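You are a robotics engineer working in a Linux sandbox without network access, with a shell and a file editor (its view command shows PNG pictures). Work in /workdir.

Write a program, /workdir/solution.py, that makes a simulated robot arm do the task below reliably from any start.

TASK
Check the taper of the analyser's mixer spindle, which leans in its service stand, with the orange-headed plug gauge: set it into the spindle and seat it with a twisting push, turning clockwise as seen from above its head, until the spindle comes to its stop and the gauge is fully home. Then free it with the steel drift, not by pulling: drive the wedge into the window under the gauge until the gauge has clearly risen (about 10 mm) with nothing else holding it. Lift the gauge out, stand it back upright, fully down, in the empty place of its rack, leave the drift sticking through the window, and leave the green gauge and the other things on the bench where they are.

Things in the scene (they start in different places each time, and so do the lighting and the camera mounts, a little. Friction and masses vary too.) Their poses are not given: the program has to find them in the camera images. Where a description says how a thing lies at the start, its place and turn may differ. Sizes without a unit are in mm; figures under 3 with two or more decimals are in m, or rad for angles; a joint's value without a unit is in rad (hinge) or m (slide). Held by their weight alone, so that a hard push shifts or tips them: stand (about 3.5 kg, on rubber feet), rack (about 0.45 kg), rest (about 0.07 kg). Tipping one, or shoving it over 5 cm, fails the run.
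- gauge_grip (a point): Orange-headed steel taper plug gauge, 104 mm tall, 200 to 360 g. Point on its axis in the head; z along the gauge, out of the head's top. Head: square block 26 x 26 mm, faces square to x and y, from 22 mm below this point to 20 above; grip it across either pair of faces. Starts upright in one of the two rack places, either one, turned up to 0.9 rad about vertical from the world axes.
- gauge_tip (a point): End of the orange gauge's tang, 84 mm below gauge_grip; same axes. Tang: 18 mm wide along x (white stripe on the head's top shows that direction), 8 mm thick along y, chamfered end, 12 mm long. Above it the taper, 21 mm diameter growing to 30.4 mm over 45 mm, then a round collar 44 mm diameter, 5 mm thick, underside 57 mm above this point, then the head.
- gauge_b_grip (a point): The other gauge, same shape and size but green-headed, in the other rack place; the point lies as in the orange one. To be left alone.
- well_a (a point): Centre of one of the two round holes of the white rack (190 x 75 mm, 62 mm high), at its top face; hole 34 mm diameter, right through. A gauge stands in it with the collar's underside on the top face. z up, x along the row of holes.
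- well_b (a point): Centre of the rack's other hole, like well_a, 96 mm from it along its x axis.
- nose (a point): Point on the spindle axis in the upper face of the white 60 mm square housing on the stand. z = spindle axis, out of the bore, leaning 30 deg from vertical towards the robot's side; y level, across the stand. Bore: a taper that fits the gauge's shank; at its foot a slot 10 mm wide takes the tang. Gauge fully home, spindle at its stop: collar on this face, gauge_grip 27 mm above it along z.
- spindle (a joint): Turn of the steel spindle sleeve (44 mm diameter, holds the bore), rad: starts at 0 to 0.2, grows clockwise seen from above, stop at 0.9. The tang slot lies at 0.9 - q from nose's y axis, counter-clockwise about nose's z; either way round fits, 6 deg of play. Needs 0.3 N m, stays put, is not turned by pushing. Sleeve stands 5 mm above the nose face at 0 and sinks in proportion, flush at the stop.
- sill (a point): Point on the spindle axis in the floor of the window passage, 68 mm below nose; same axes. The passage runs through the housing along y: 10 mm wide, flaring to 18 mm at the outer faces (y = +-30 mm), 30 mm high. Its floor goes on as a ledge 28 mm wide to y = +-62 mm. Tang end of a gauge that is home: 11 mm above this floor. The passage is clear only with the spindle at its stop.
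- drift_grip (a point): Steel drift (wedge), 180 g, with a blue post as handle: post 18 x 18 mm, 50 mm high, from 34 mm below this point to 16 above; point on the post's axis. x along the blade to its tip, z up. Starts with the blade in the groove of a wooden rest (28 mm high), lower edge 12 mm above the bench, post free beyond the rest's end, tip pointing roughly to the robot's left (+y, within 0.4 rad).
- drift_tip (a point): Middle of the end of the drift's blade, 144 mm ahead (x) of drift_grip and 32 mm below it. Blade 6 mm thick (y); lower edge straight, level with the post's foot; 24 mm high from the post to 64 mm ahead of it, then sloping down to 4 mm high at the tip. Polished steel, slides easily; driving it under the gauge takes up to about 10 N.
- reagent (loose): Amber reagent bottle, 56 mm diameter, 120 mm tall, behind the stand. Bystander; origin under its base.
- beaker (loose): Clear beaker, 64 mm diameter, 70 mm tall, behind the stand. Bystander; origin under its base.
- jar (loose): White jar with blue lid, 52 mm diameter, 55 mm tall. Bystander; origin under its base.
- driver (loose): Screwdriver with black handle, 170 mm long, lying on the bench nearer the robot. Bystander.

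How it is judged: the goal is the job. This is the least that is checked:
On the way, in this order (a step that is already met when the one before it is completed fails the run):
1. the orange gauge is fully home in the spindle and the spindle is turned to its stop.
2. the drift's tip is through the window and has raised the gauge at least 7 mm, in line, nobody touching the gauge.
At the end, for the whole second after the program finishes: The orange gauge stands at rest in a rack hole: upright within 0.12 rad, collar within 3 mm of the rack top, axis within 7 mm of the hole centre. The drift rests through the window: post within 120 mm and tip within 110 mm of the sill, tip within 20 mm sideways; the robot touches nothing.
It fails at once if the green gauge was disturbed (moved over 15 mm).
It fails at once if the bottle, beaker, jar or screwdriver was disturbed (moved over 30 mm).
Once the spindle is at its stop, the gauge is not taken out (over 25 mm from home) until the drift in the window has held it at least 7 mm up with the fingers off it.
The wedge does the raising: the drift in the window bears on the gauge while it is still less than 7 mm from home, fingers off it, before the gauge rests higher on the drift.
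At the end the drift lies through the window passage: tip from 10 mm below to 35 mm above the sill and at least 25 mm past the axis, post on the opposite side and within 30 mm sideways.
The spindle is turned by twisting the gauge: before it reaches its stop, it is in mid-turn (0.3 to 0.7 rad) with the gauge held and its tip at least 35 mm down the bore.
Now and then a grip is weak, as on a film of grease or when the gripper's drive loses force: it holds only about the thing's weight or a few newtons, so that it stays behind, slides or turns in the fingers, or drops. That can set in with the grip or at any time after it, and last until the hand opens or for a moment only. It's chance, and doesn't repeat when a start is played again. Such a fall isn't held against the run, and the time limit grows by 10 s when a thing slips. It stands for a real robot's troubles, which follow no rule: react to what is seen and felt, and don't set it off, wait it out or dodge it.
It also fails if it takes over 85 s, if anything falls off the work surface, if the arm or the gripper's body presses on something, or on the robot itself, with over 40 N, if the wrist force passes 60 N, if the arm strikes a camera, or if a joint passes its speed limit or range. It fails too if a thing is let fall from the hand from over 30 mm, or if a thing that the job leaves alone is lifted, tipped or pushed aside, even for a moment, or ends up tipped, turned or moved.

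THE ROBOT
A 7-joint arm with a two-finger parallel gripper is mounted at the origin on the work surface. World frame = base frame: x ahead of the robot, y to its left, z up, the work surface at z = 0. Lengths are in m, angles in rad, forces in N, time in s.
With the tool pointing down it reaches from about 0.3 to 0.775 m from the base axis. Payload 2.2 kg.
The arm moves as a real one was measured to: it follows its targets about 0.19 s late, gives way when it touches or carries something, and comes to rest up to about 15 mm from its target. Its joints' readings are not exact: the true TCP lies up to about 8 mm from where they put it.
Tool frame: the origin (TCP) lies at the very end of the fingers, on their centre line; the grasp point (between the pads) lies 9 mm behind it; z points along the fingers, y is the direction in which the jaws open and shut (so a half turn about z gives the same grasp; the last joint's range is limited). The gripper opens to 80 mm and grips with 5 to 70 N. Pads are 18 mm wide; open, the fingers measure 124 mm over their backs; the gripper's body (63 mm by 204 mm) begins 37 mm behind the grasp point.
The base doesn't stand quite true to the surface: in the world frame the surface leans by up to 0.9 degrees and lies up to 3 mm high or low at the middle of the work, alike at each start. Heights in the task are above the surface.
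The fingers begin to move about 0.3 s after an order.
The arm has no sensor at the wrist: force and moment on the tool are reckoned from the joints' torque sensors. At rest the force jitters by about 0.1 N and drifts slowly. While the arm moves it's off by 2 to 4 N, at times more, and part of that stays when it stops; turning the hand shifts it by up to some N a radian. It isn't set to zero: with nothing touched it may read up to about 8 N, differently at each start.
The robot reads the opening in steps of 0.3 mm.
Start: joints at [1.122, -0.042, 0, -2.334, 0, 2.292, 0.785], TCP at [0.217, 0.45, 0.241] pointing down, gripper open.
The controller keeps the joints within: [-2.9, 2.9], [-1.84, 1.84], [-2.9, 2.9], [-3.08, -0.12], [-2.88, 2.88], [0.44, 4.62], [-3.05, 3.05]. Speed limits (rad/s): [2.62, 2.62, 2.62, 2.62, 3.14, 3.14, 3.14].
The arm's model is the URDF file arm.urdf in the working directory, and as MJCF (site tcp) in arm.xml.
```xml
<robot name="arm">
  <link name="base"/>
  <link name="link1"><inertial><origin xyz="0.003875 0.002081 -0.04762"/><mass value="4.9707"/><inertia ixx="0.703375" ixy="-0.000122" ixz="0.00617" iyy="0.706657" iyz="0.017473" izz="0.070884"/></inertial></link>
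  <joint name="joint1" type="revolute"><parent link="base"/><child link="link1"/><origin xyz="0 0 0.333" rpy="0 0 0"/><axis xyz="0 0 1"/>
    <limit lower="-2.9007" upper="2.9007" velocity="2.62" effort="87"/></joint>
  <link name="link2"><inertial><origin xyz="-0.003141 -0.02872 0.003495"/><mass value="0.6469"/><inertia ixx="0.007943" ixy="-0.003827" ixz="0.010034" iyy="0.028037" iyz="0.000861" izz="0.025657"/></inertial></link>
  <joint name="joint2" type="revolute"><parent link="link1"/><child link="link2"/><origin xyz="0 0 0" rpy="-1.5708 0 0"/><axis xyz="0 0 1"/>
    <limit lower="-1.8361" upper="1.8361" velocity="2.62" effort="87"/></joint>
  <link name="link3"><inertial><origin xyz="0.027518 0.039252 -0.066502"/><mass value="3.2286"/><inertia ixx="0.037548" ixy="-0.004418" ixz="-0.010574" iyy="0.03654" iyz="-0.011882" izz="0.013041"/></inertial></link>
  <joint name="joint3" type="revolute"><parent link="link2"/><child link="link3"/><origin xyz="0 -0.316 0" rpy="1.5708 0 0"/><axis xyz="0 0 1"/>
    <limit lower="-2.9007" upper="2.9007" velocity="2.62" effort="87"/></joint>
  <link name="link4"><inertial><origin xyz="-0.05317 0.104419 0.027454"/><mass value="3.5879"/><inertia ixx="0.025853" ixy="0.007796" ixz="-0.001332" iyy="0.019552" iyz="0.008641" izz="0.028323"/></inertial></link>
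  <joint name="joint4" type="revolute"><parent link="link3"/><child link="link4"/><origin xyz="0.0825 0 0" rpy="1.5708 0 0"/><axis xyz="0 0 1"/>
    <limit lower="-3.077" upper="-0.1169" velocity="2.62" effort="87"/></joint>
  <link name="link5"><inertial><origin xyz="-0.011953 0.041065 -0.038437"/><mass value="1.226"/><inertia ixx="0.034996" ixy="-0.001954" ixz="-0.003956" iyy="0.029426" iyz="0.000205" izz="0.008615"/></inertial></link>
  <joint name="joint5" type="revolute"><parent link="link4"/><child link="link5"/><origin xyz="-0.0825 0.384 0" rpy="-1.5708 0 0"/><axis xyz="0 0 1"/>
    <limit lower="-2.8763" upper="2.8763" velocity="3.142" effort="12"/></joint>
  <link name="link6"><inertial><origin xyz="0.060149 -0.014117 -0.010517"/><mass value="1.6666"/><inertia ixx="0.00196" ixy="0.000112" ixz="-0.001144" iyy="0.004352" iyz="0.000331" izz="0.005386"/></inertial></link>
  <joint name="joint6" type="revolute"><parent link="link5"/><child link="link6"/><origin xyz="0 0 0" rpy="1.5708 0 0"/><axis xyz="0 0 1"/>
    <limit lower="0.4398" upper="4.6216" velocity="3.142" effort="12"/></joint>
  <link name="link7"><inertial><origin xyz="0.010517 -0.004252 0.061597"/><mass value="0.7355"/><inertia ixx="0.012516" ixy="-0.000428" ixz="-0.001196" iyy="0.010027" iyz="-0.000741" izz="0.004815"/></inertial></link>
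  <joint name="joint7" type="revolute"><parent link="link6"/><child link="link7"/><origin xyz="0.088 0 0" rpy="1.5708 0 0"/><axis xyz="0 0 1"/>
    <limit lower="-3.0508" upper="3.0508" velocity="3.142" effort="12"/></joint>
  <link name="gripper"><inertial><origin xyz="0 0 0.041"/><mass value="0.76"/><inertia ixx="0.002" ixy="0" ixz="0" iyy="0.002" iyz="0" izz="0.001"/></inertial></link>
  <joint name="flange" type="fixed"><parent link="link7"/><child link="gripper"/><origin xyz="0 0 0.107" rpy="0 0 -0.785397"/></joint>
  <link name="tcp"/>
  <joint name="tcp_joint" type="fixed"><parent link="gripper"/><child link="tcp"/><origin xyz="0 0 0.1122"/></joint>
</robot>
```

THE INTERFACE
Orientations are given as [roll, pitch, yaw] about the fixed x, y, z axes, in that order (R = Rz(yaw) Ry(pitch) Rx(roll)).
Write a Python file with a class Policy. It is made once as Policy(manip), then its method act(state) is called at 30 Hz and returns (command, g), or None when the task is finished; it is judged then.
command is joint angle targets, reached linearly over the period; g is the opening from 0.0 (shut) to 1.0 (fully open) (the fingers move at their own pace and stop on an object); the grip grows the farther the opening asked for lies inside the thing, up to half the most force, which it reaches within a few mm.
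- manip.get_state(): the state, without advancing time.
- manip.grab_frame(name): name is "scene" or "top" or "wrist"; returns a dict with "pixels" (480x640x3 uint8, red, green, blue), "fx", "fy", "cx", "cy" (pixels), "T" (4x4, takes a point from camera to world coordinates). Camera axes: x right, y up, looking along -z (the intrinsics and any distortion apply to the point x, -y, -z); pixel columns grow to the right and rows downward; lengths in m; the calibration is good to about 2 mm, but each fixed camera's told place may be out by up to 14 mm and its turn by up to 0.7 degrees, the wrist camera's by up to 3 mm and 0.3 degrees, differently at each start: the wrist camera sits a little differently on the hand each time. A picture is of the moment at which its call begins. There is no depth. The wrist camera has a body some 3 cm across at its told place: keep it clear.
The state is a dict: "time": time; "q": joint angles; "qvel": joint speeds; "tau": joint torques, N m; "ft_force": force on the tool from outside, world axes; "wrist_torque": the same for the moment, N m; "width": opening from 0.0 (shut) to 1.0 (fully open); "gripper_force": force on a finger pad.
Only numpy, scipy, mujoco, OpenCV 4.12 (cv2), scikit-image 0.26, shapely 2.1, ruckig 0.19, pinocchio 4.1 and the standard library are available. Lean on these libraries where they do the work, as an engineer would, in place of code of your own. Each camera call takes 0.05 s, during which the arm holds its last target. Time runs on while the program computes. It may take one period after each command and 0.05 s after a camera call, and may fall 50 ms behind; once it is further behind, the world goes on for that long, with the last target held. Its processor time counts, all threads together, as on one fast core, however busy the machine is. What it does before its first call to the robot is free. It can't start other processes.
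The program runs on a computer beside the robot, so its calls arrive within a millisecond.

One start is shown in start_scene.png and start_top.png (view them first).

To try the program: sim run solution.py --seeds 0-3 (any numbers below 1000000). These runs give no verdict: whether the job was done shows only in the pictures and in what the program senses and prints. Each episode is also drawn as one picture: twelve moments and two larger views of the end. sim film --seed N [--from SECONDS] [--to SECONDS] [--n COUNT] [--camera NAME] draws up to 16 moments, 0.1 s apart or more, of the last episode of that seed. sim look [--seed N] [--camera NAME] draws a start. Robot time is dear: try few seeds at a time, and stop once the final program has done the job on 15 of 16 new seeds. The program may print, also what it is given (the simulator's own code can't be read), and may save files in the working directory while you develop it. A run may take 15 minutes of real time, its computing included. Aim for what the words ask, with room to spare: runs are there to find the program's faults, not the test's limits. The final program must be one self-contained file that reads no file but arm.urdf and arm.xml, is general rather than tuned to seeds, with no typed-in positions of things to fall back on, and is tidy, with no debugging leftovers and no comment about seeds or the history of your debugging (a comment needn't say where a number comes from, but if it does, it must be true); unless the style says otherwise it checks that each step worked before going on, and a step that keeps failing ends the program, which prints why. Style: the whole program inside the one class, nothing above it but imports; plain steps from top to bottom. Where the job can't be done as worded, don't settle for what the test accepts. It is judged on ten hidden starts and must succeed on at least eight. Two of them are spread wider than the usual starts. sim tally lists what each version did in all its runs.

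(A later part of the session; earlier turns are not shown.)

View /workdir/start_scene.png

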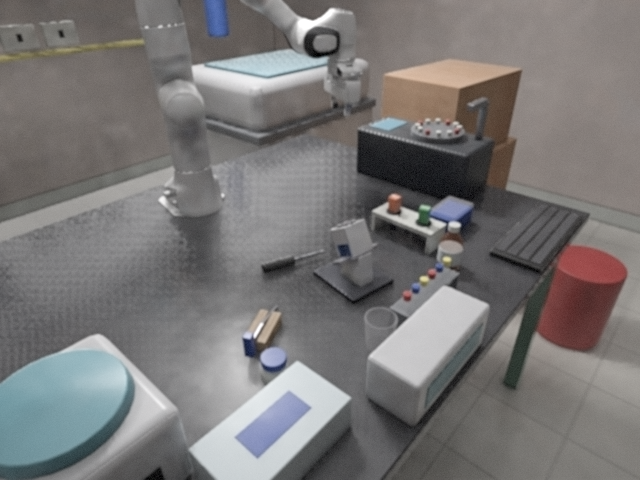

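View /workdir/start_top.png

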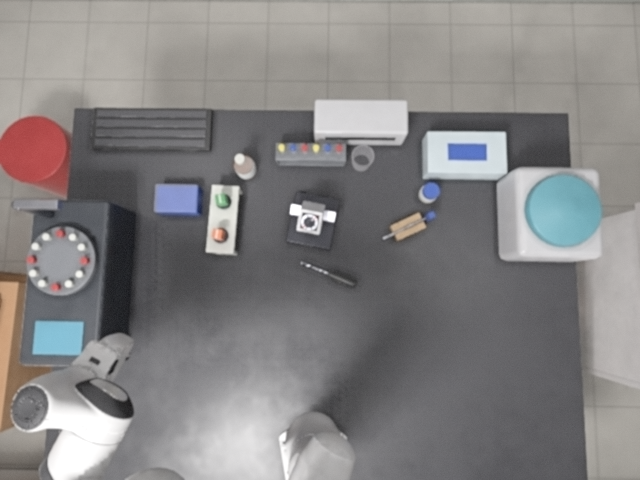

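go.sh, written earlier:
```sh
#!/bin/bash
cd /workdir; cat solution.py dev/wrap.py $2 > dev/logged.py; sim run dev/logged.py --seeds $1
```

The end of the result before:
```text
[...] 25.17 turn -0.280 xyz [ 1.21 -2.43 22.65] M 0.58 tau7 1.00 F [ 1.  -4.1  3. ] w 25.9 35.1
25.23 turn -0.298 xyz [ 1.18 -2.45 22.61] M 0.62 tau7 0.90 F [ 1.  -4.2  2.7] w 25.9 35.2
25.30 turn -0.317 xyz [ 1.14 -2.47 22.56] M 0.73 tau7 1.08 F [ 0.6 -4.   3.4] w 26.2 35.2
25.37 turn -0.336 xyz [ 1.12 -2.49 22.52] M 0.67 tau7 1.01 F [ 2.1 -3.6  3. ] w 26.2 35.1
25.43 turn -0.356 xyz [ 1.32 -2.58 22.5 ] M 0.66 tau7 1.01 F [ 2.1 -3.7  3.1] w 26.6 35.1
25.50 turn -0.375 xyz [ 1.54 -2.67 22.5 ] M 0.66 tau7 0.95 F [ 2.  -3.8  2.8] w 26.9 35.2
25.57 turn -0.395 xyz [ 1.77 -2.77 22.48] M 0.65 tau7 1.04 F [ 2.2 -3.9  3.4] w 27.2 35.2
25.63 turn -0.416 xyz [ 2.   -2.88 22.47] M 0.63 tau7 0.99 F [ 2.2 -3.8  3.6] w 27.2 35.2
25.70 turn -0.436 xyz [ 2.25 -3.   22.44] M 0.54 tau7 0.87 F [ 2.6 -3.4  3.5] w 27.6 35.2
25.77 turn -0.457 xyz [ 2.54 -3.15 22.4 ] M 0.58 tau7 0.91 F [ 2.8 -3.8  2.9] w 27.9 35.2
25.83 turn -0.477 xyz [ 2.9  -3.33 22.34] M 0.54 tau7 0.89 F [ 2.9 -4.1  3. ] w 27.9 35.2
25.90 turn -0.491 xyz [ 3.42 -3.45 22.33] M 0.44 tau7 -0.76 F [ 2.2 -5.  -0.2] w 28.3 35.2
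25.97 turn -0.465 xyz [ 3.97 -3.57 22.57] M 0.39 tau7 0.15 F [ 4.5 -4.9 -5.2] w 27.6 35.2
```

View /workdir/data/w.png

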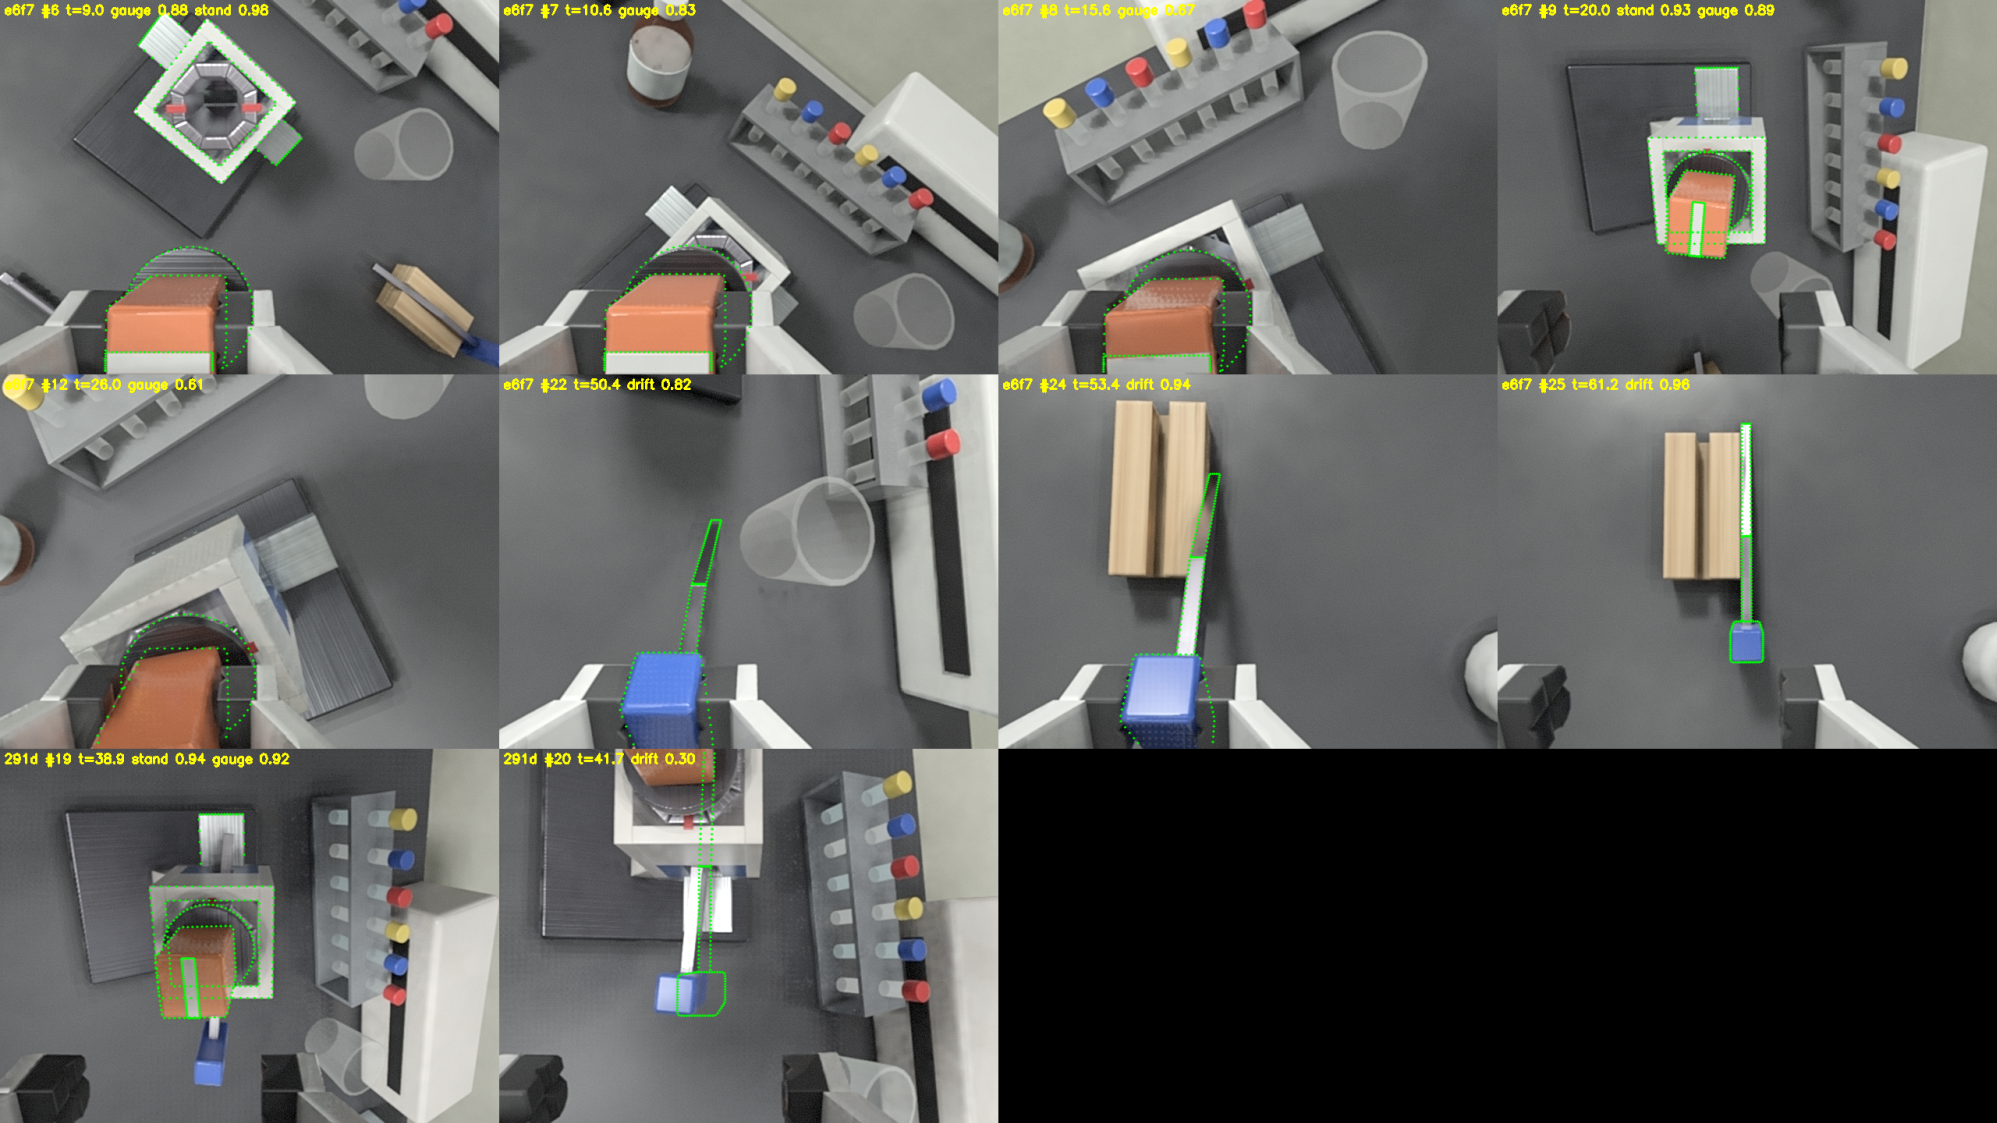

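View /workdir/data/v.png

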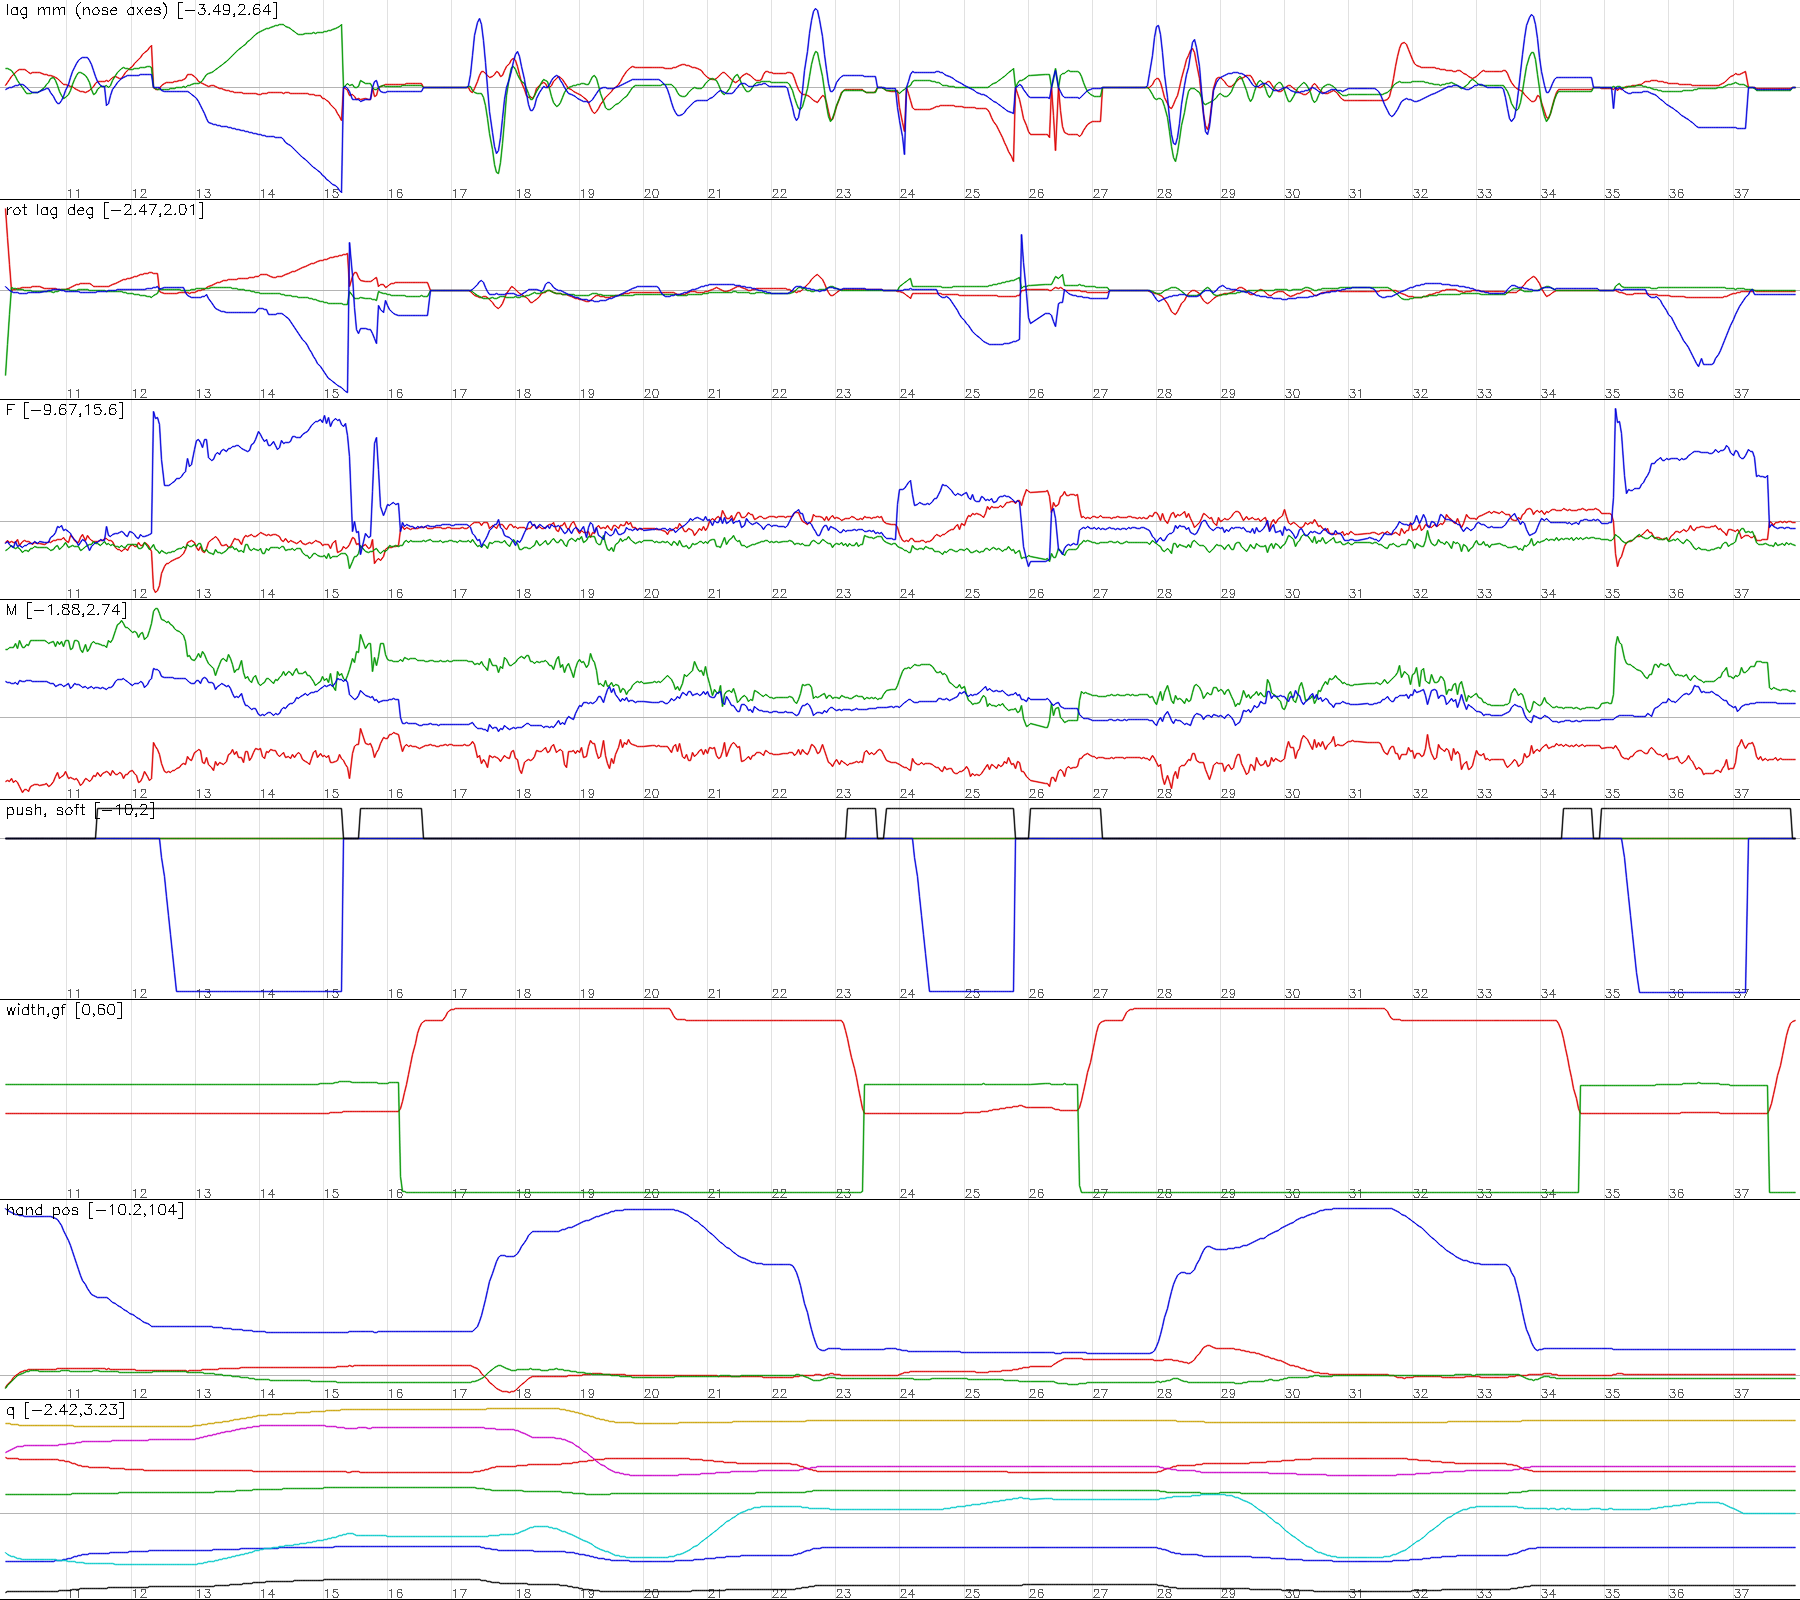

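```bash
cd /workdir; sim film --seed 5 --from 48.5 --to 54.5 --n 16 --camera wrist
```

View /workdir/pics/part_3_5.png

```text
picture: /workdir/pics/part_3_5.png
```

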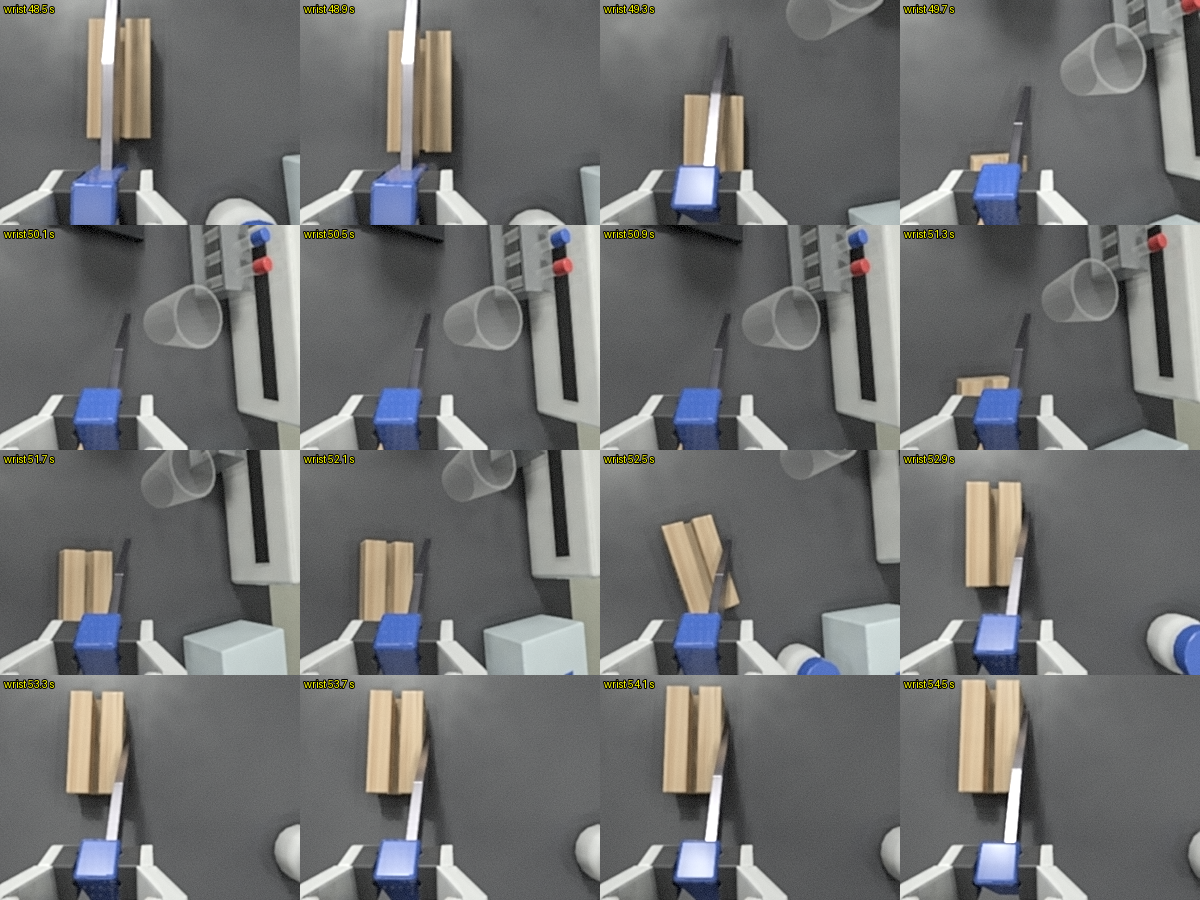

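```bash
cd /workdir && wc -l solution.py && sed -n 1,480p solution.py
```

```bash
cd /workdir && sed -n '481,$p' solution.py
```

```bash
cd /workdir && cat dev/go.sh dev/wrap.py dev/inj.py dev/planA.py; ls dev; sim tally
```

```text
949 solution.py
from collections import deque
from itertools import product
from types import SimpleNamespace

import cv2
import mujoco
import numpy as np
from numpy.linalg import inv, norm
from scipy.interpolate import CubicSpline
from scipy.spatial.transform import Rotation


class Policy:
    """Seats the orange gauge in the spindle, frees it with the drift and puts it back in its rack.

    Poses are 4x4 matrices in the world frame. Steps are generators that yield once per control
    period and raise RuntimeError when a check fails.
    """

    DT = 1 / 30
    TRIES = 4

    # The arm acts like springs and dampers at the joints and at the flange, with dry friction.
    JOINT_SPRING = np.array([40.0, 30, 50, 25, 35, 25, 10])
    JOINT_DAMPER = np.array([5.5, 6.5, 6.2, 5.7, 3.8, 2.5, 1.25])
    JOINT_FRICTION = np.array([0.62, 0.94, 0.68, 0.6, 0.65, 0.68, 0.26])
    FLANGE_SPRING = np.repeat([400.0, 15], 3)
    FLANGE_DAMPER = np.repeat([37.0, 2], 3)
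    USUAL_TRIM = np.array([0, -1.1, 0, 0.8, 0.1, 0.2, 0])
    JOINT_SPEED = np.array([2.62, 2.62, 2.62, 2.62, 3.14, 3.14, 3.14])

    PAD = 0.009          # grasp point behind the TCP
    RACK_TOP = 0.062
    STAND_HEIGHT = 0.14  # nose above the stand's feet, roughly
    LEAN = np.pi / 6
    COLLAR = 0.027       # underside of the collar below gauge_grip
    GAUGE_TIP = 0.084    # end of the tang below gauge_grip
    SLEEVE = 0.005 / 0.9  # height of the sleeve above the nose face per radian short of its stop
    SILL = 0.068         # floor of the window below the nose
    BLADE = 0.144        # tip of the drift ahead of drift_grip
    POST_FOOT = 0.034    # lower edge of the drift below drift_grip
    DRIVEN = 0.064       # tip of the drift past the spindle axis that raises the gauge by about 10 mm
    DRIVE_FORCE = 14.0   # well short of what tips the stand
    ON_REST = np.array([[1, 0, 0, -0.066], [0, 1, 0, 0], [0, 0, 1, 0.046], [0, 0, 0, 1]])  # the drift in its rest's frame
    SLIP_SPREAD = (0.002, 0.0005, 0.002, 0.004, 0.02, 0.004)

    def __init__(self, manip):
        self.manip = manip
        self.arm = mujoco.MjModel.from_xml_path("arm.xml")
        self.arm_data = mujoco.MjData(self.arm)
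        self.limits = self.arm.jnt_range.T + [[0.08], [-0.08]]

        # A model is a list of convex parts, nearest first: corners, image channel, whether that
        # channel is higher (1) or lower (-1) inside or may be either (0), and whether the part hides later ones.
        box, disc = self.box, self.disc
        slope = np.array([(x, y, z) for x, z in ((64, -10), (144, -30)) for y in (-3, 3)]) / 1000
        self.gauge = SimpleNamespace(name="gauge", colour="orange", width=0.026, weight=2.7, lost=False, fresh=False, model=[
            (box(-12.5, 12.5, -2.5, 2.5, 20, 20), "orange", -1, False),
            (box(-13, 13, -13, 13, -22, 20, 1.5), "orange", 1, True),
            (disc(22, -27, -22), "grey", 0, True)])
        self.drift = SimpleNamespace(name="drift", colour="blue", width=0.018, weight=1.8, lost=False, model=[
            (box(-9, 9, -9, 9, -34, 16, 1.5), "blue", 1, True),
            (box(9, 64, -3, 3, -10, -10), "grey", 0, False),
            (slope, "grey", 0, False)])
        self.stand = SimpleNamespace(name="stand", model=[
            (box(-30, 30, -30, 30, 0, 0), "grey", 1, False),
            (box(-23, 23, -23, 23, 0, 0), "grey", -1, False),
            (box(-30, 30, -30, 30, -68, 0), None, 0, True),
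            (box(-14, 14, -62, 62, -68, -68), "grey", 0, False)])
        self.rack = SimpleNamespace(name="rack", model=[
            (box(-47, 143, -37.5, 37.5, 0, 0), "grey", 1, False),
            (disc(17, 0), "grey", -1, False)])

        self.finger = box(-9, 9, 0, 15, -40, 0)

        self.surveyed_only = True
        self.slot = 0.8           # the tang slot from the nose's y axis, counter-clockwise
        self.held = None          # the thing between the fingers
        self.in_hand = None       # its pose in the tool frame
        self.jaw_offset = 0.0     # middle of the jaws along tool y, as the wrist camera sees it
        self.ticks_empty = 0      # periods for which the pads have felt nothing
        self.opening = 0.75
        self.soft = False         # give way to contact instead of correcting errors
        self.push = np.zeros(3)   # force to exert at the TCP
        self.trim = self.USUAL_TRIM
        self.steps = self.job()

    def act(self, state):
        self.state = state
        self.hand = self.kinematics(state["q"])[0]
        self.ticks_empty = self.ticks_empty + 1 if state["gripper_force"] < 0.1 else 0
        try:
            next(self.steps)
        except StopIteration:
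            return None
        except RuntimeError as why:
            print(f"Stopped: {why}")
            return None
        return self.servo(), self.opening

    # ---------------------------------------------------------------- the job

    def job(self):
        self.stay()
        self.survey()
        yield from self.lean_elbow()
        yield from self.attempt("seat the gauge", self.seat_gauge)
        yield from self.attempt("find the window", self.find_window)
        yield from self.attempt("drive the drift", self.drive_drift)
        yield from self.attempt("put the gauge back", self.return_gauge)
        print("Done: gauge seated, freed with the drift and back in its rack.")

    def attempt(self, name, step):
        """Run a step; after a failure put down what is held, draw back and start the step afresh."""
        for tries in range(self.TRIES):
            try:
                if tries:
                    yield from self.back_off()
                yield from step()
                return
            except RuntimeError as why:
                print(f"Trying to {name}: {why}.")
        raise RuntimeError(f"could not {name} in {self.TRIES} tries")

    def survey(self):
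        """Rough poses of everything from the top camera."""
        self.mount = inv(self.hand) @ self.manip.grab_frame("wrist")["T"]
        frame = self.manip.grab_frame("top")
        heads = [(orange, green) for orange in self.spots(frame, "orange", 0.1, 0.018, 0.05)
                 for green in self.spots(frame, "green", 0.1, 0.012, 0.05)]
        orange, green = self.best_pair(heads, 0.096, "the two gauges")
        self.rack.pose = self.pose([*orange[:2], self.RACK_TOP], [0, 0, self.bearing(green - orange)])
        self.gauge.pose = self.pose([*orange[:2], self.RACK_TOP + self.COLLAR])
        self.rest = self.find_rest(frame)
        self.drift.pose = self.rest @ self.ON_REST
        self.stand.pose = self.find_housing(frame)

    def seat_gauge(self):
        gauge = self.gauge
        yield from self.find_gauge()
        if self.stands_in(gauge.pose, self.stand):
            yield from self.grasp(gauge, self.gauge_grasp_in_spindle(0.5))
        else:
            yield from self.grasp(gauge, self.gauge_grasp_in_rack())
            yield from self.lift(self.rack.pose[:3, 2], 0.02, 0.14)
            yield from self.carry_to_spindle()
        yield from self.drop_tang_into_slot()
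        yield from self.twist_to_stop()
        yield from self.release()
        yield from self.move(self.goal @ self.pose([0, 0, -0.065]))
        rise = yield from self.measure_rise()
        if rise > 0.003:
            raise RuntimeError(f"the gauge stands {1000 * rise:.0f} mm short of home")

    def find_window(self):
        """Measure the stand with the hand turned as it will be for the drift, so that the arm's errors cancel."""
        yield from self.move(self.viewing(self.stand.pose[:3, 3], self.in_window(0) @ self.drift_grasp(), 0.21))
        self.locate((yield from self.look()), self.stand, [0.005, 0.005, 0.005, 0.01, 0.01, 0.02], behind=[self.gauge])

    def drive_drift(self):
        drift, stand = self.drift, self.stand
        yield from self.find_drift()
        yield from self.grasp(drift, drift.pose @ self.drift_grasp())
        if not self.is_in_window(drift.pose):
            yield from self.lift([0, 0, 1], 0.014, 0.04)
            yield from self.line_up(self.in_window(-0.08, 0.02))
            yield from self.move(self.holding_at(self.in_window(-0.045, 0.005)))
            yield from self.move(self.holding_at(self.in_window(-0.015, 0.001)), speed=0.6)
        yield from self.drive_wedge()
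        yield from self.release()
        yield from self.move(self.shifted(self.goal, 0.1 * stand.pose[:3, 2]))
        yield from self.move(self.in_spindle(0.075, 0) @ self.gauge_grasp(0))
        rise = yield from self.measure_rise()
        if rise < 0.007:
            raise RuntimeError(f"the gauge has risen by only {1000 * rise:.0f} mm")
        print(f"The drift holds the gauge {1000 * rise:.1f} mm up.")

    def return_gauge(self):
        gauge = self.gauge
        yield from self.find_gauge()
        if self.stands_in(gauge.pose, self.stand):
            yield from self.grasp(gauge, self.gauge_grasp_in_spindle(np.pi / 2))
            yield from self.lift(self.stand.pose[:3, 2], 0.018, 0.07)
            yield from self.stand_in_rack()
        elif not self.is_down_in_rack():
            yield from self.grasp(gauge, self.gauge_grasp_in_rack())
            yield from self.lift(self.rack.pose[:3, 2], 0.02, 0.07)
            yield from self.stand_in_rack()
        else:
            return
        yield from self.move(self.goal @ self.pose([0, 0, -0.07]))
        frame = yield from self.look()
        self.locate(frame, gauge, [0.005, 0.005, 0.005, 0.05, 0.05, 0.1])
        self.locate(frame, self.rack, [0.003, 0.003, 0.003, 0.005, 0.005, 0.03], behind=[gauge], model=self.rack.model[:1])
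        if not self.is_down_in_rack():
            raise RuntimeError("the gauge does not stand fully down in the rack")

    # ---------------------------------------------------------------- the job's parts

    def carry_to_spindle(self):
        """Look at the stand past the held gauge, then put the gauge halfway down the bore."""
        if (inv(self.stand.pose) @ self.holding_at(self.in_spindle(0, self.slot)))[0, 0] < 0:
            self.in_hand = self.in_hand @ self.pose(rpy=[0, 0, np.pi])  # the tang fits either way round
        yield from self.move(self.holding_at(self.in_spindle(0.1, self.slot)) @ self.pose([-0.045, 0.01, 0]), arc=0.02)
        frame = yield from self.look()
        self.slipped(frame)
        self.find_spindle(frame)
        yield from self.line_up(self.in_spindle(0.072, self.slot))
        yield from self.move(self.holding_at(self.in_spindle(0.022, self.slot)), speed=0.7)

    def drop_tang_into_slot(self):
        """Lower the gauge as far as it goes, at other turns if the tang lands beside its slot."""
        self.soft = True
        for error in (0, 0.2, -0.2, 0.4, -0.4):
            yield from self.lower(self.stand.pose[:3, 2], self.held_in(self.stand.pose)[2, 3] - self.COLLAR + 0.008)
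            if self.held_in(self.stand.pose)[2, 3] - self.COLLAR < 0.009:
                return
            yield from self.move(self.holding_at(self.in_spindle(0.022, self.held_turn())))
            yield from self.move(self.holding_at(self.in_spindle(0.022, self.slot + error)))
        raise RuntimeError("the tang does not enter its slot")

    def twist_to_stop(self):
        """Push and turn the gauge clockwise until the spindle's stop is felt, then ease the tang into line."""
        nose, axis = self.stand.pose, self.stand.pose[:3, 2]
        start, first = inv(nose) @ self.goal, self.held_turn()
        unloaded = self.state["wrist_torque"] @ axis
        turn, rate = first, 0.0
        yield from self.press(-10 * axis)
        while self.state["wrist_torque"] @ axis - unloaded < (0.7 if turn < 0.05 else 1.1):
            if turn < -0.5:
                raise RuntimeError("no stop was felt")
            rate += np.clip((0.8 if turn > -0.02 else 0.3) - rate, -0.1, 0.08)
            turn -= rate * self.DT
            self.aim(nose @ self.pose([0, 0, self.SLEEVE * (turn - first)], [0, 0, turn - first]) @ start)
            yield
            self.check_width()
        yield from self.wait(0.2)
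        if self.held_turn() > -0.05:
            raise RuntimeError("the spindle jams short of its stop")
        yield from self.move(nose @ self.pose(rpy=[0, 0, -turn]) @ inv(nose) @ self.goal)

    def drive_wedge(self):
        """Slide the drift along the window's floor, adding force while it lags, until it is in or goes no farther."""
        _, across, axis = self.stand.pose[:3, :3].T
        self.soft = True
        start, first = self.goal, self.drift_depth(self.holding(self.goal))
        tip, force, firm = first, 0.0, 0.0
        while self.drift_depth(self.holding(self.hand)) < self.DRIVEN - 0.002 and firm < 0.5:
            tip = min(tip + 0.035 * self.DT, self.DRIVEN)
            self.aim(self.shifted(start, (tip - first) * across))
            force = np.clip(force + 2500 * (self.lag() @ across) * self.DT, 0, self.DRIVE_FORCE)
            firm += self.DT * (force == self.DRIVE_FORCE)
            self.push = force * across - np.interp(tip, [0, 0.04], [0, 3]) * axis
            yield
            self.check_width()
            if norm(self.lag()) > 0.015:
                break
        yield from self.press(np.zeros(3))
        if self.drift_depth(self.holding(self.hand)) < 0.045:
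            raise RuntimeError("the drift is stuck short of the gauge")

    def stand_in_rack(self):
        """Look at the rack past the held gauge, stand the gauge in the empty hole and let go."""
        rack, yaw = self.rack, self.bearing(self.in_hand[:3, 0])

        def in_rack(height):
            return self.pose(rack.pose[:3, 3] + [0, 0, self.COLLAR + height], [0, 0, np.pi / 2 - yaw])

        yield from self.move(self.holding_at(in_rack(0.125)) @ self.pose([-0.035, 0, 0]), arc=0.03)
        frame = yield from self.look()
        self.slipped(frame)
        guesses = [rack.pose @ self.pose([x, y, 0]) for x, y in ((0, 0), (0.01, 0), (-0.01, 0), (0, 0.01), (0, -0.01))]
        self.locate(frame, rack, [0.008, 0.008, 0.005, 0.01, 0.01, 0.1], guesses)
        yield from self.line_up(in_rack(0.068))
        yield from self.move(self.holding_at(in_rack(0.014)), speed=0.7)
        yield from self.lower(rack.pose[:3, 2], 0.026)
        yield from self.release()

    # ---------------------------------------------------------------- after a failure

    def back_off(self):
        self.stay()
        self.trim = self.USUAL_TRIM
        if self.held:
            self.slipped((yield from self.look()), strict=False)
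        if self.held is self.gauge:
            yield from self.put_gauge_down()
        elif self.held is self.drift:
            yield from self.put_drift_down()
        self.opening = 0.75
        yield from self.wait(0.6)
        yield from self.move(self.goal @ self.pose([0, 0, -0.05]))
        yield from self.move(self.shifted(self.goal, [0, 0, max(0, 0.22 - self.goal[2, 3])]))
        self.gauge.fresh = False

    def put_gauge_down(self):
        """Into the hole that its tip is in, or else into the rack."""
        for holder in (self.stand, self.rack):
            if self.stands_in(self.holding(self.hand), holder):
                yield from self.lower(holder.pose[:3, 2], self.held_in(holder.pose)[2, 3] - self.COLLAR + 0.008)
                yield from self.release()
                return
        yield from self.move(self.shifted(self.goal, [0, 0, 0.04]))
        yield from self.stand_in_rack()

    def put_drift_down(self):
        """Leave it in the window if it is well in, lower it where it was picked up, or else stand it beside its rest."""
        drift, now = self.drift, self.holding(self.hand)
        if self.is_in_window(now) and self.drift_depth(now) > 0.02:
            yield from self.release()
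            return
        if norm((now - drift.pose)[:2, 3]) > 0.02:
            yield from self.move(self.shifted(self.goal, self.stand.pose[:3, :3] @ [0, -0.09, 0.01]), speed=0.7)
            aside = -0.085 * np.sign(self.rest[0, 3] - 0.5)
            drift.pose = self.pose(self.rest[:3, 3] + [aside, -0.11, self.POST_FOOT], [0, 0, np.pi / 2])
            yield from self.move(self.shifted(drift.pose, [0, 0, 0.09]) @ self.drift_grasp())
            self.slipped((yield from self.look()), strict=False)
            # A blade that hangs from a weak grip is levelled by the bench.
            if self.held and abs(self.holding(self.hand)[2, 0]) < 0.4:
                yield from self.move(self.holding_at(self.shifted(drift.pose, [0, 0, 0.03])))
        if self.held:
            yield from self.lower([0, 0, 1], self.holding(self.hand)[2, 3] - drift.pose[2, 3] + 0.01)
            yield from self.release()
            drift.pose = self.pose([*drift.pose[:2, 3], max(drift.pose[2, 3], self.POST_FOOT)], [0, 0, self.bearing(drift.pose[:, 0])])

    # ---------------------------------------------------------------- finding things

    def find_gauge(self):
        """Locate the gauge in the rack or the spindle, unless it has just been seen."""
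        gauge = self.gauge
        if gauge.fresh:
            return
        if gauge.lost:
            yield from self.search_gauge()
        if self.stands_in(gauge.pose, self.stand):
            yield from self.move(self.in_spindle(0.085, 0) @ self.gauge_grasp(0))
            yield from self.measure_rise(np.arange(0, np.pi, np.pi / 6))
            return
        rough = self.rack.pose[:3, 3] + [0, 0, self.COLLAR]
        yield from self.move(self.viewing(rough, self.pose(rpy=[np.pi, 0, np.pi / 2]), 0.21))
        frame = yield from self.look()
        gauge.lost = True
        head = self.nearest(self.spots(frame, "orange", rough[2] + 0.01, 0.015, 0.06), rough, "the orange gauge")
        guesses = [self.pose([*head[:2], rough[2]], [0, 0, yaw]) for yaw in np.arange(0, np.pi, np.pi / 6)]
        self.locate(frame, gauge, [0.01, 0.01, 0.008, 0.01, 0.01, 0.4], guesses)
        gauge.lost = False
        if self.surveyed_only:  # the top camera's error is much the same all over the bench
            for pose in (self.rack.pose, self.stand.pose, self.drift.pose, self.rest):
                pose[:3, 3] += gauge.pose[:3, 3] - rough
            self.surveyed_only = False

    def search_gauge(self):
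        """Find out from high above where a gauge that left the fingers has ended up."""
        gauge = self.gauge
        middle = (self.rack.pose[:3, 3] + self.stand.pose[:3, 3]) / 2
        yield from self.move(self.viewing(middle, self.pose(rpy=[np.pi, 0, 0]), 0.4))
        frame = yield from self.look()
        for holder in (self.rack, self.stand):
            gauge.pose = holder.pose @ self.pose([0, 0, self.COLLAR + 0.005])
            if any(norm(spot - gauge.pose[:3, 3]) < 0.025 for spot in self.spots(frame, "orange", gauge.pose[2, 3], 0.015, 0.05)):
                gauge.lost = False
                return
        raise RuntimeError("the gauge is neither in the rack nor in the spindle")

    def find_spindle(self, frame):
        """Locate the stand, and the tang slot from the two red marks on the sleeve."""
        stand = self.stand

        def marks():
            sleeve = stand.pose @ self.pose([0, 0, 0.005])
            pixels = [blob.mean(axis=0) for blob in self.blobs(frame, "red") if len(blob) > 20]
            spots = [self.on_plane(frame, pixel, sleeve) for pixel in pixels]
            spots = [spot for spot in spots if norm(spot - sleeve[:3, 3]) < 0.07]
            ends = self.best_pair(list(product(spots, spots)), 0.039, "the marks on the sleeve")
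            return np.mean(ends, axis=0) - sleeve[:3, 3], (ends[1] - ends[0]) @ sleeve[:3, :3]

        rough = self.shifted(stand.pose, marks()[0])
        guesses = [self.turned(rough, [0, 0, yaw]) for yaw in (-0.15, 0, 0.15)]
        self.locate(frame, stand, [0.01, 0.01, 0.01, 0.01, 0.01, 0.2], guesses)
        self.slot = (self.bearing(marks()[1]) - np.pi / 2 + 0.7) % np.pi - 0.7

    def measure_rise(self, turns=(0,)):
        """How far the gauge in the spindle stands above home."""
        gauge, stand = self.gauge, self.stand
        frame = yield from self.look()
        self.locate(frame, stand, [0.005, 0.005, 0.005, 0.005, 0.005, 0.01], behind=[gauge])
        guesses = [self.in_spindle(height, turn) for height, turn in product((0, 0.01), turns)]
        self.locate(frame, gauge, [0.001, 0.0005, 0.01, 0.01, 0.025, 0.2], guesses, axes=stand.pose)
        gauge.fresh = True
        return (inv(stand.pose) @ gauge.pose)[2, 3] - self.COLLAR

    def find_drift(self):
        """Locate the drift on its rest, on the bench or in the window."""
        drift, stand = self.drift, self.stand
        if self.is_in_window(drift.pose):
            yield from self.move(self.in_window(0.03, 0.08) @ self.drift_grasp())
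            guesses = [self.in_window(tip) for tip in np.arange(-0.01, 0.07, 0.008)]
            self.locate((yield from self.look()), drift, [0.01, 0.002, 0.003, 0.03, 0.03, 0.01], guesses,
                        axes=guesses[0], behind=[stand, self.gauge])
            return
        level = self.pose([*drift.pose[:2, 3], self.rest[2, 3] + self.POST_FOOT + 0.006], [0, 0, self.bearing(drift.pose[:, 0])])
        yield from self.move(self.viewing((level @ [0.05, 0, 0, 1])[:3], level @ self.drift_grasp(), 0.23), arc=0.03)
        frame = yield from self.look()
        guesses = [self.turned(self.shifted(level, [*(post - level[:3, 3])[:2], 0]), [0, 0, yaw])
                   for post in self.spots(frame, "blue", level[2, 3] + 0.01, 0.012, 0.04) for yaw in (-0.12, -0.04, 0.04, 0.12)]
        if norm((self.rest @ self.ON_REST - level)[:2, 3]) < 0.03:
            self.rest = self.shifted(self.find_rest(frame), [0, 0, self.rest[2, 3]])
            guesses += [self.rest @ self.ON_REST @ self.pose([ahead, 0, 0]) for ahead in (-0.008, 0, 0.008)]
        self.locate(frame, drift, [0.01, 0.01, 0.007, 0.01, 0.01, 0.1], guesses)

    def find_rest(self, frame):
        """The middle of the wooden rest on the bench, with x along its groove towards the robot's left."""
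        found = []
        for blob in self.blobs(frame, "wood"):
            rim = [self.on_plane(frame, pixel, self.pose([0, 0, 0.024]))[:2] for pixel in cv2.convexHull(blob)[:, 0]]
            centre, (a, b), degrees = cv2.minAreaRect(np.float32(rim) * 1000)
            rest = self.pose([*np.divide(centre, 1000), 0], [0, 0, np.radians(degrees + 90 * (b > a)) % np.pi])
            if self.in_reach(rest[:3, 3]):
                found.append((np.hypot(max(a, b) - 100, min(a, b) - 56), rest))
        misfit, rest = min(found, key=lambda item: item[0], default=(np.inf, None))
        if misfit > 30:
            raise RuntimeError("cannot see the drift's rest")
        return rest

    def find_housing(self, frame):
        """Match drawings of the housing, with its steel parts dull or glaring, against the top view."""
        _, opening, body, ledge = (part[0] for part in self.stand.model)
        parts = (ledge, body, opening, self.disc(22, 0), self.disc(15, 0))
        dull, glaring = (130, 210, 110, 150, 90), (255, 180, 90, 240, 100)
        grey, half, best = self.channel(frame, "grey"), 22, (0.6, None)
        face = (slice(half - 9, 9 - half),) * 2
        for yaw, shades in product((-0.3, -0.15, 0, 0.15, 0.3), (dull, glaring)):
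            nose = self.pose([0.55, 0, self.STAND_HEIGHT], [0, -self.LEAN, yaw])
            corner = self.project(frame, nose, np.zeros((1, 3))) - half
            drawing = np.full((2 * half + 1,) * 2, 70, np.uint8)
            for part, shade in zip(parts, shades):
                hull = cv2.convexHull((16 * (self.project(frame, nose, part) - corner)).astype(np.int32))
                cv2.fillConvexPoly(drawing, hull, shade, cv2.LINE_8, 4)
            drawing = cv2.GaussianBlur(drawing.astype(np.float32), (0, 0), 1.3)
            match = (0.6 * cv2.matchTemplate(grey, drawing, cv2.TM_CCOEFF_NORMED)
                     + 0.4 * cv2.matchTemplate(grey[face], drawing[face], cv2.TM_CCOEFF_NORMED))
            for v, u in np.argwhere((match == cv2.dilate(match, np.ones((9, 9)))) & (match > best[0])):
                spot = self.on_plane(frame, (u + half, v + half), self.pose(nose[:3, 3]))
                if self.in_reach(spot) and match[v, u] > best[0]:
                    best = (match[v, u], self.pose(spot, [0, -self.LEAN, yaw]))
        if best[1] is None:
            raise RuntimeError("cannot see the spindle housing")
        return best[1]

    # ---------------------------------------------------------------- gripping

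    def grasp(self, thing, hand):
        """Look once more from just above, close on the thing and measure how it sits in the hand."""
        grip = inv(thing.pose) @ hand @ self.pose([0, -self.jaw_offset, 0])
        self.opening = (thing.width + 0.03) / 0.08
        yield from self.move(thing.pose @ grip @ self.pose([0, 0, -0.05]))
        self.locate((yield from self.look()), thing, [0.003, 0.003, 0.0015, 0.005, 0.005, 0.03],
                    behind=[self.stand] if self.is_in_window(thing.pose) else [])
        yield from self.move(thing.pose @ grip)
        self.opening, self.gauge.fresh = 0.0, False
        yield from self.wait(0.4)
        self.soft = True
        yield from self.wait(0.45)
        self.stay()
        self.held, self.in_hand = thing, inv(self.hand) @ thing.pose
        self.check_width()
        face = self.in_hand[:3, np.argmax(np.abs(self.in_hand[1, :2]))]  # the pads turn this face square to the jaws
        self.in_hand = self.turned(self.in_hand, np.cross(face * np.sign(face[1]), [0, 1, 0]))
        frame = yield from self.look()
        self.in_hand = self.see_in_hand(frame, self.in_hand, [0.0015, 0.003, 0.0007, 0.004, 0.006, 0.004])[0]
        self.jaw_offset = self.in_hand[1, 3]
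        self.first_seen = inv(self.in_hand) @ self.see_in_hand(frame, self.in_hand, self.SLIP_SPREAD)[0]

    def see_in_hand(self, frame, guess, spread):
        """Fit the held thing, part of which the finger on the camera's side hides."""
        hand = frame["T"] @ inv(self.mount)
        finger = hand @ self.pose([0, self.jaw_offset + self.held.width / 2, 0])
        pose, score = self.fit(frame, self.held.model, hand @ guess, spread, hand, [(self.finger, finger)])
        return inv(hand) @ pose, score
```

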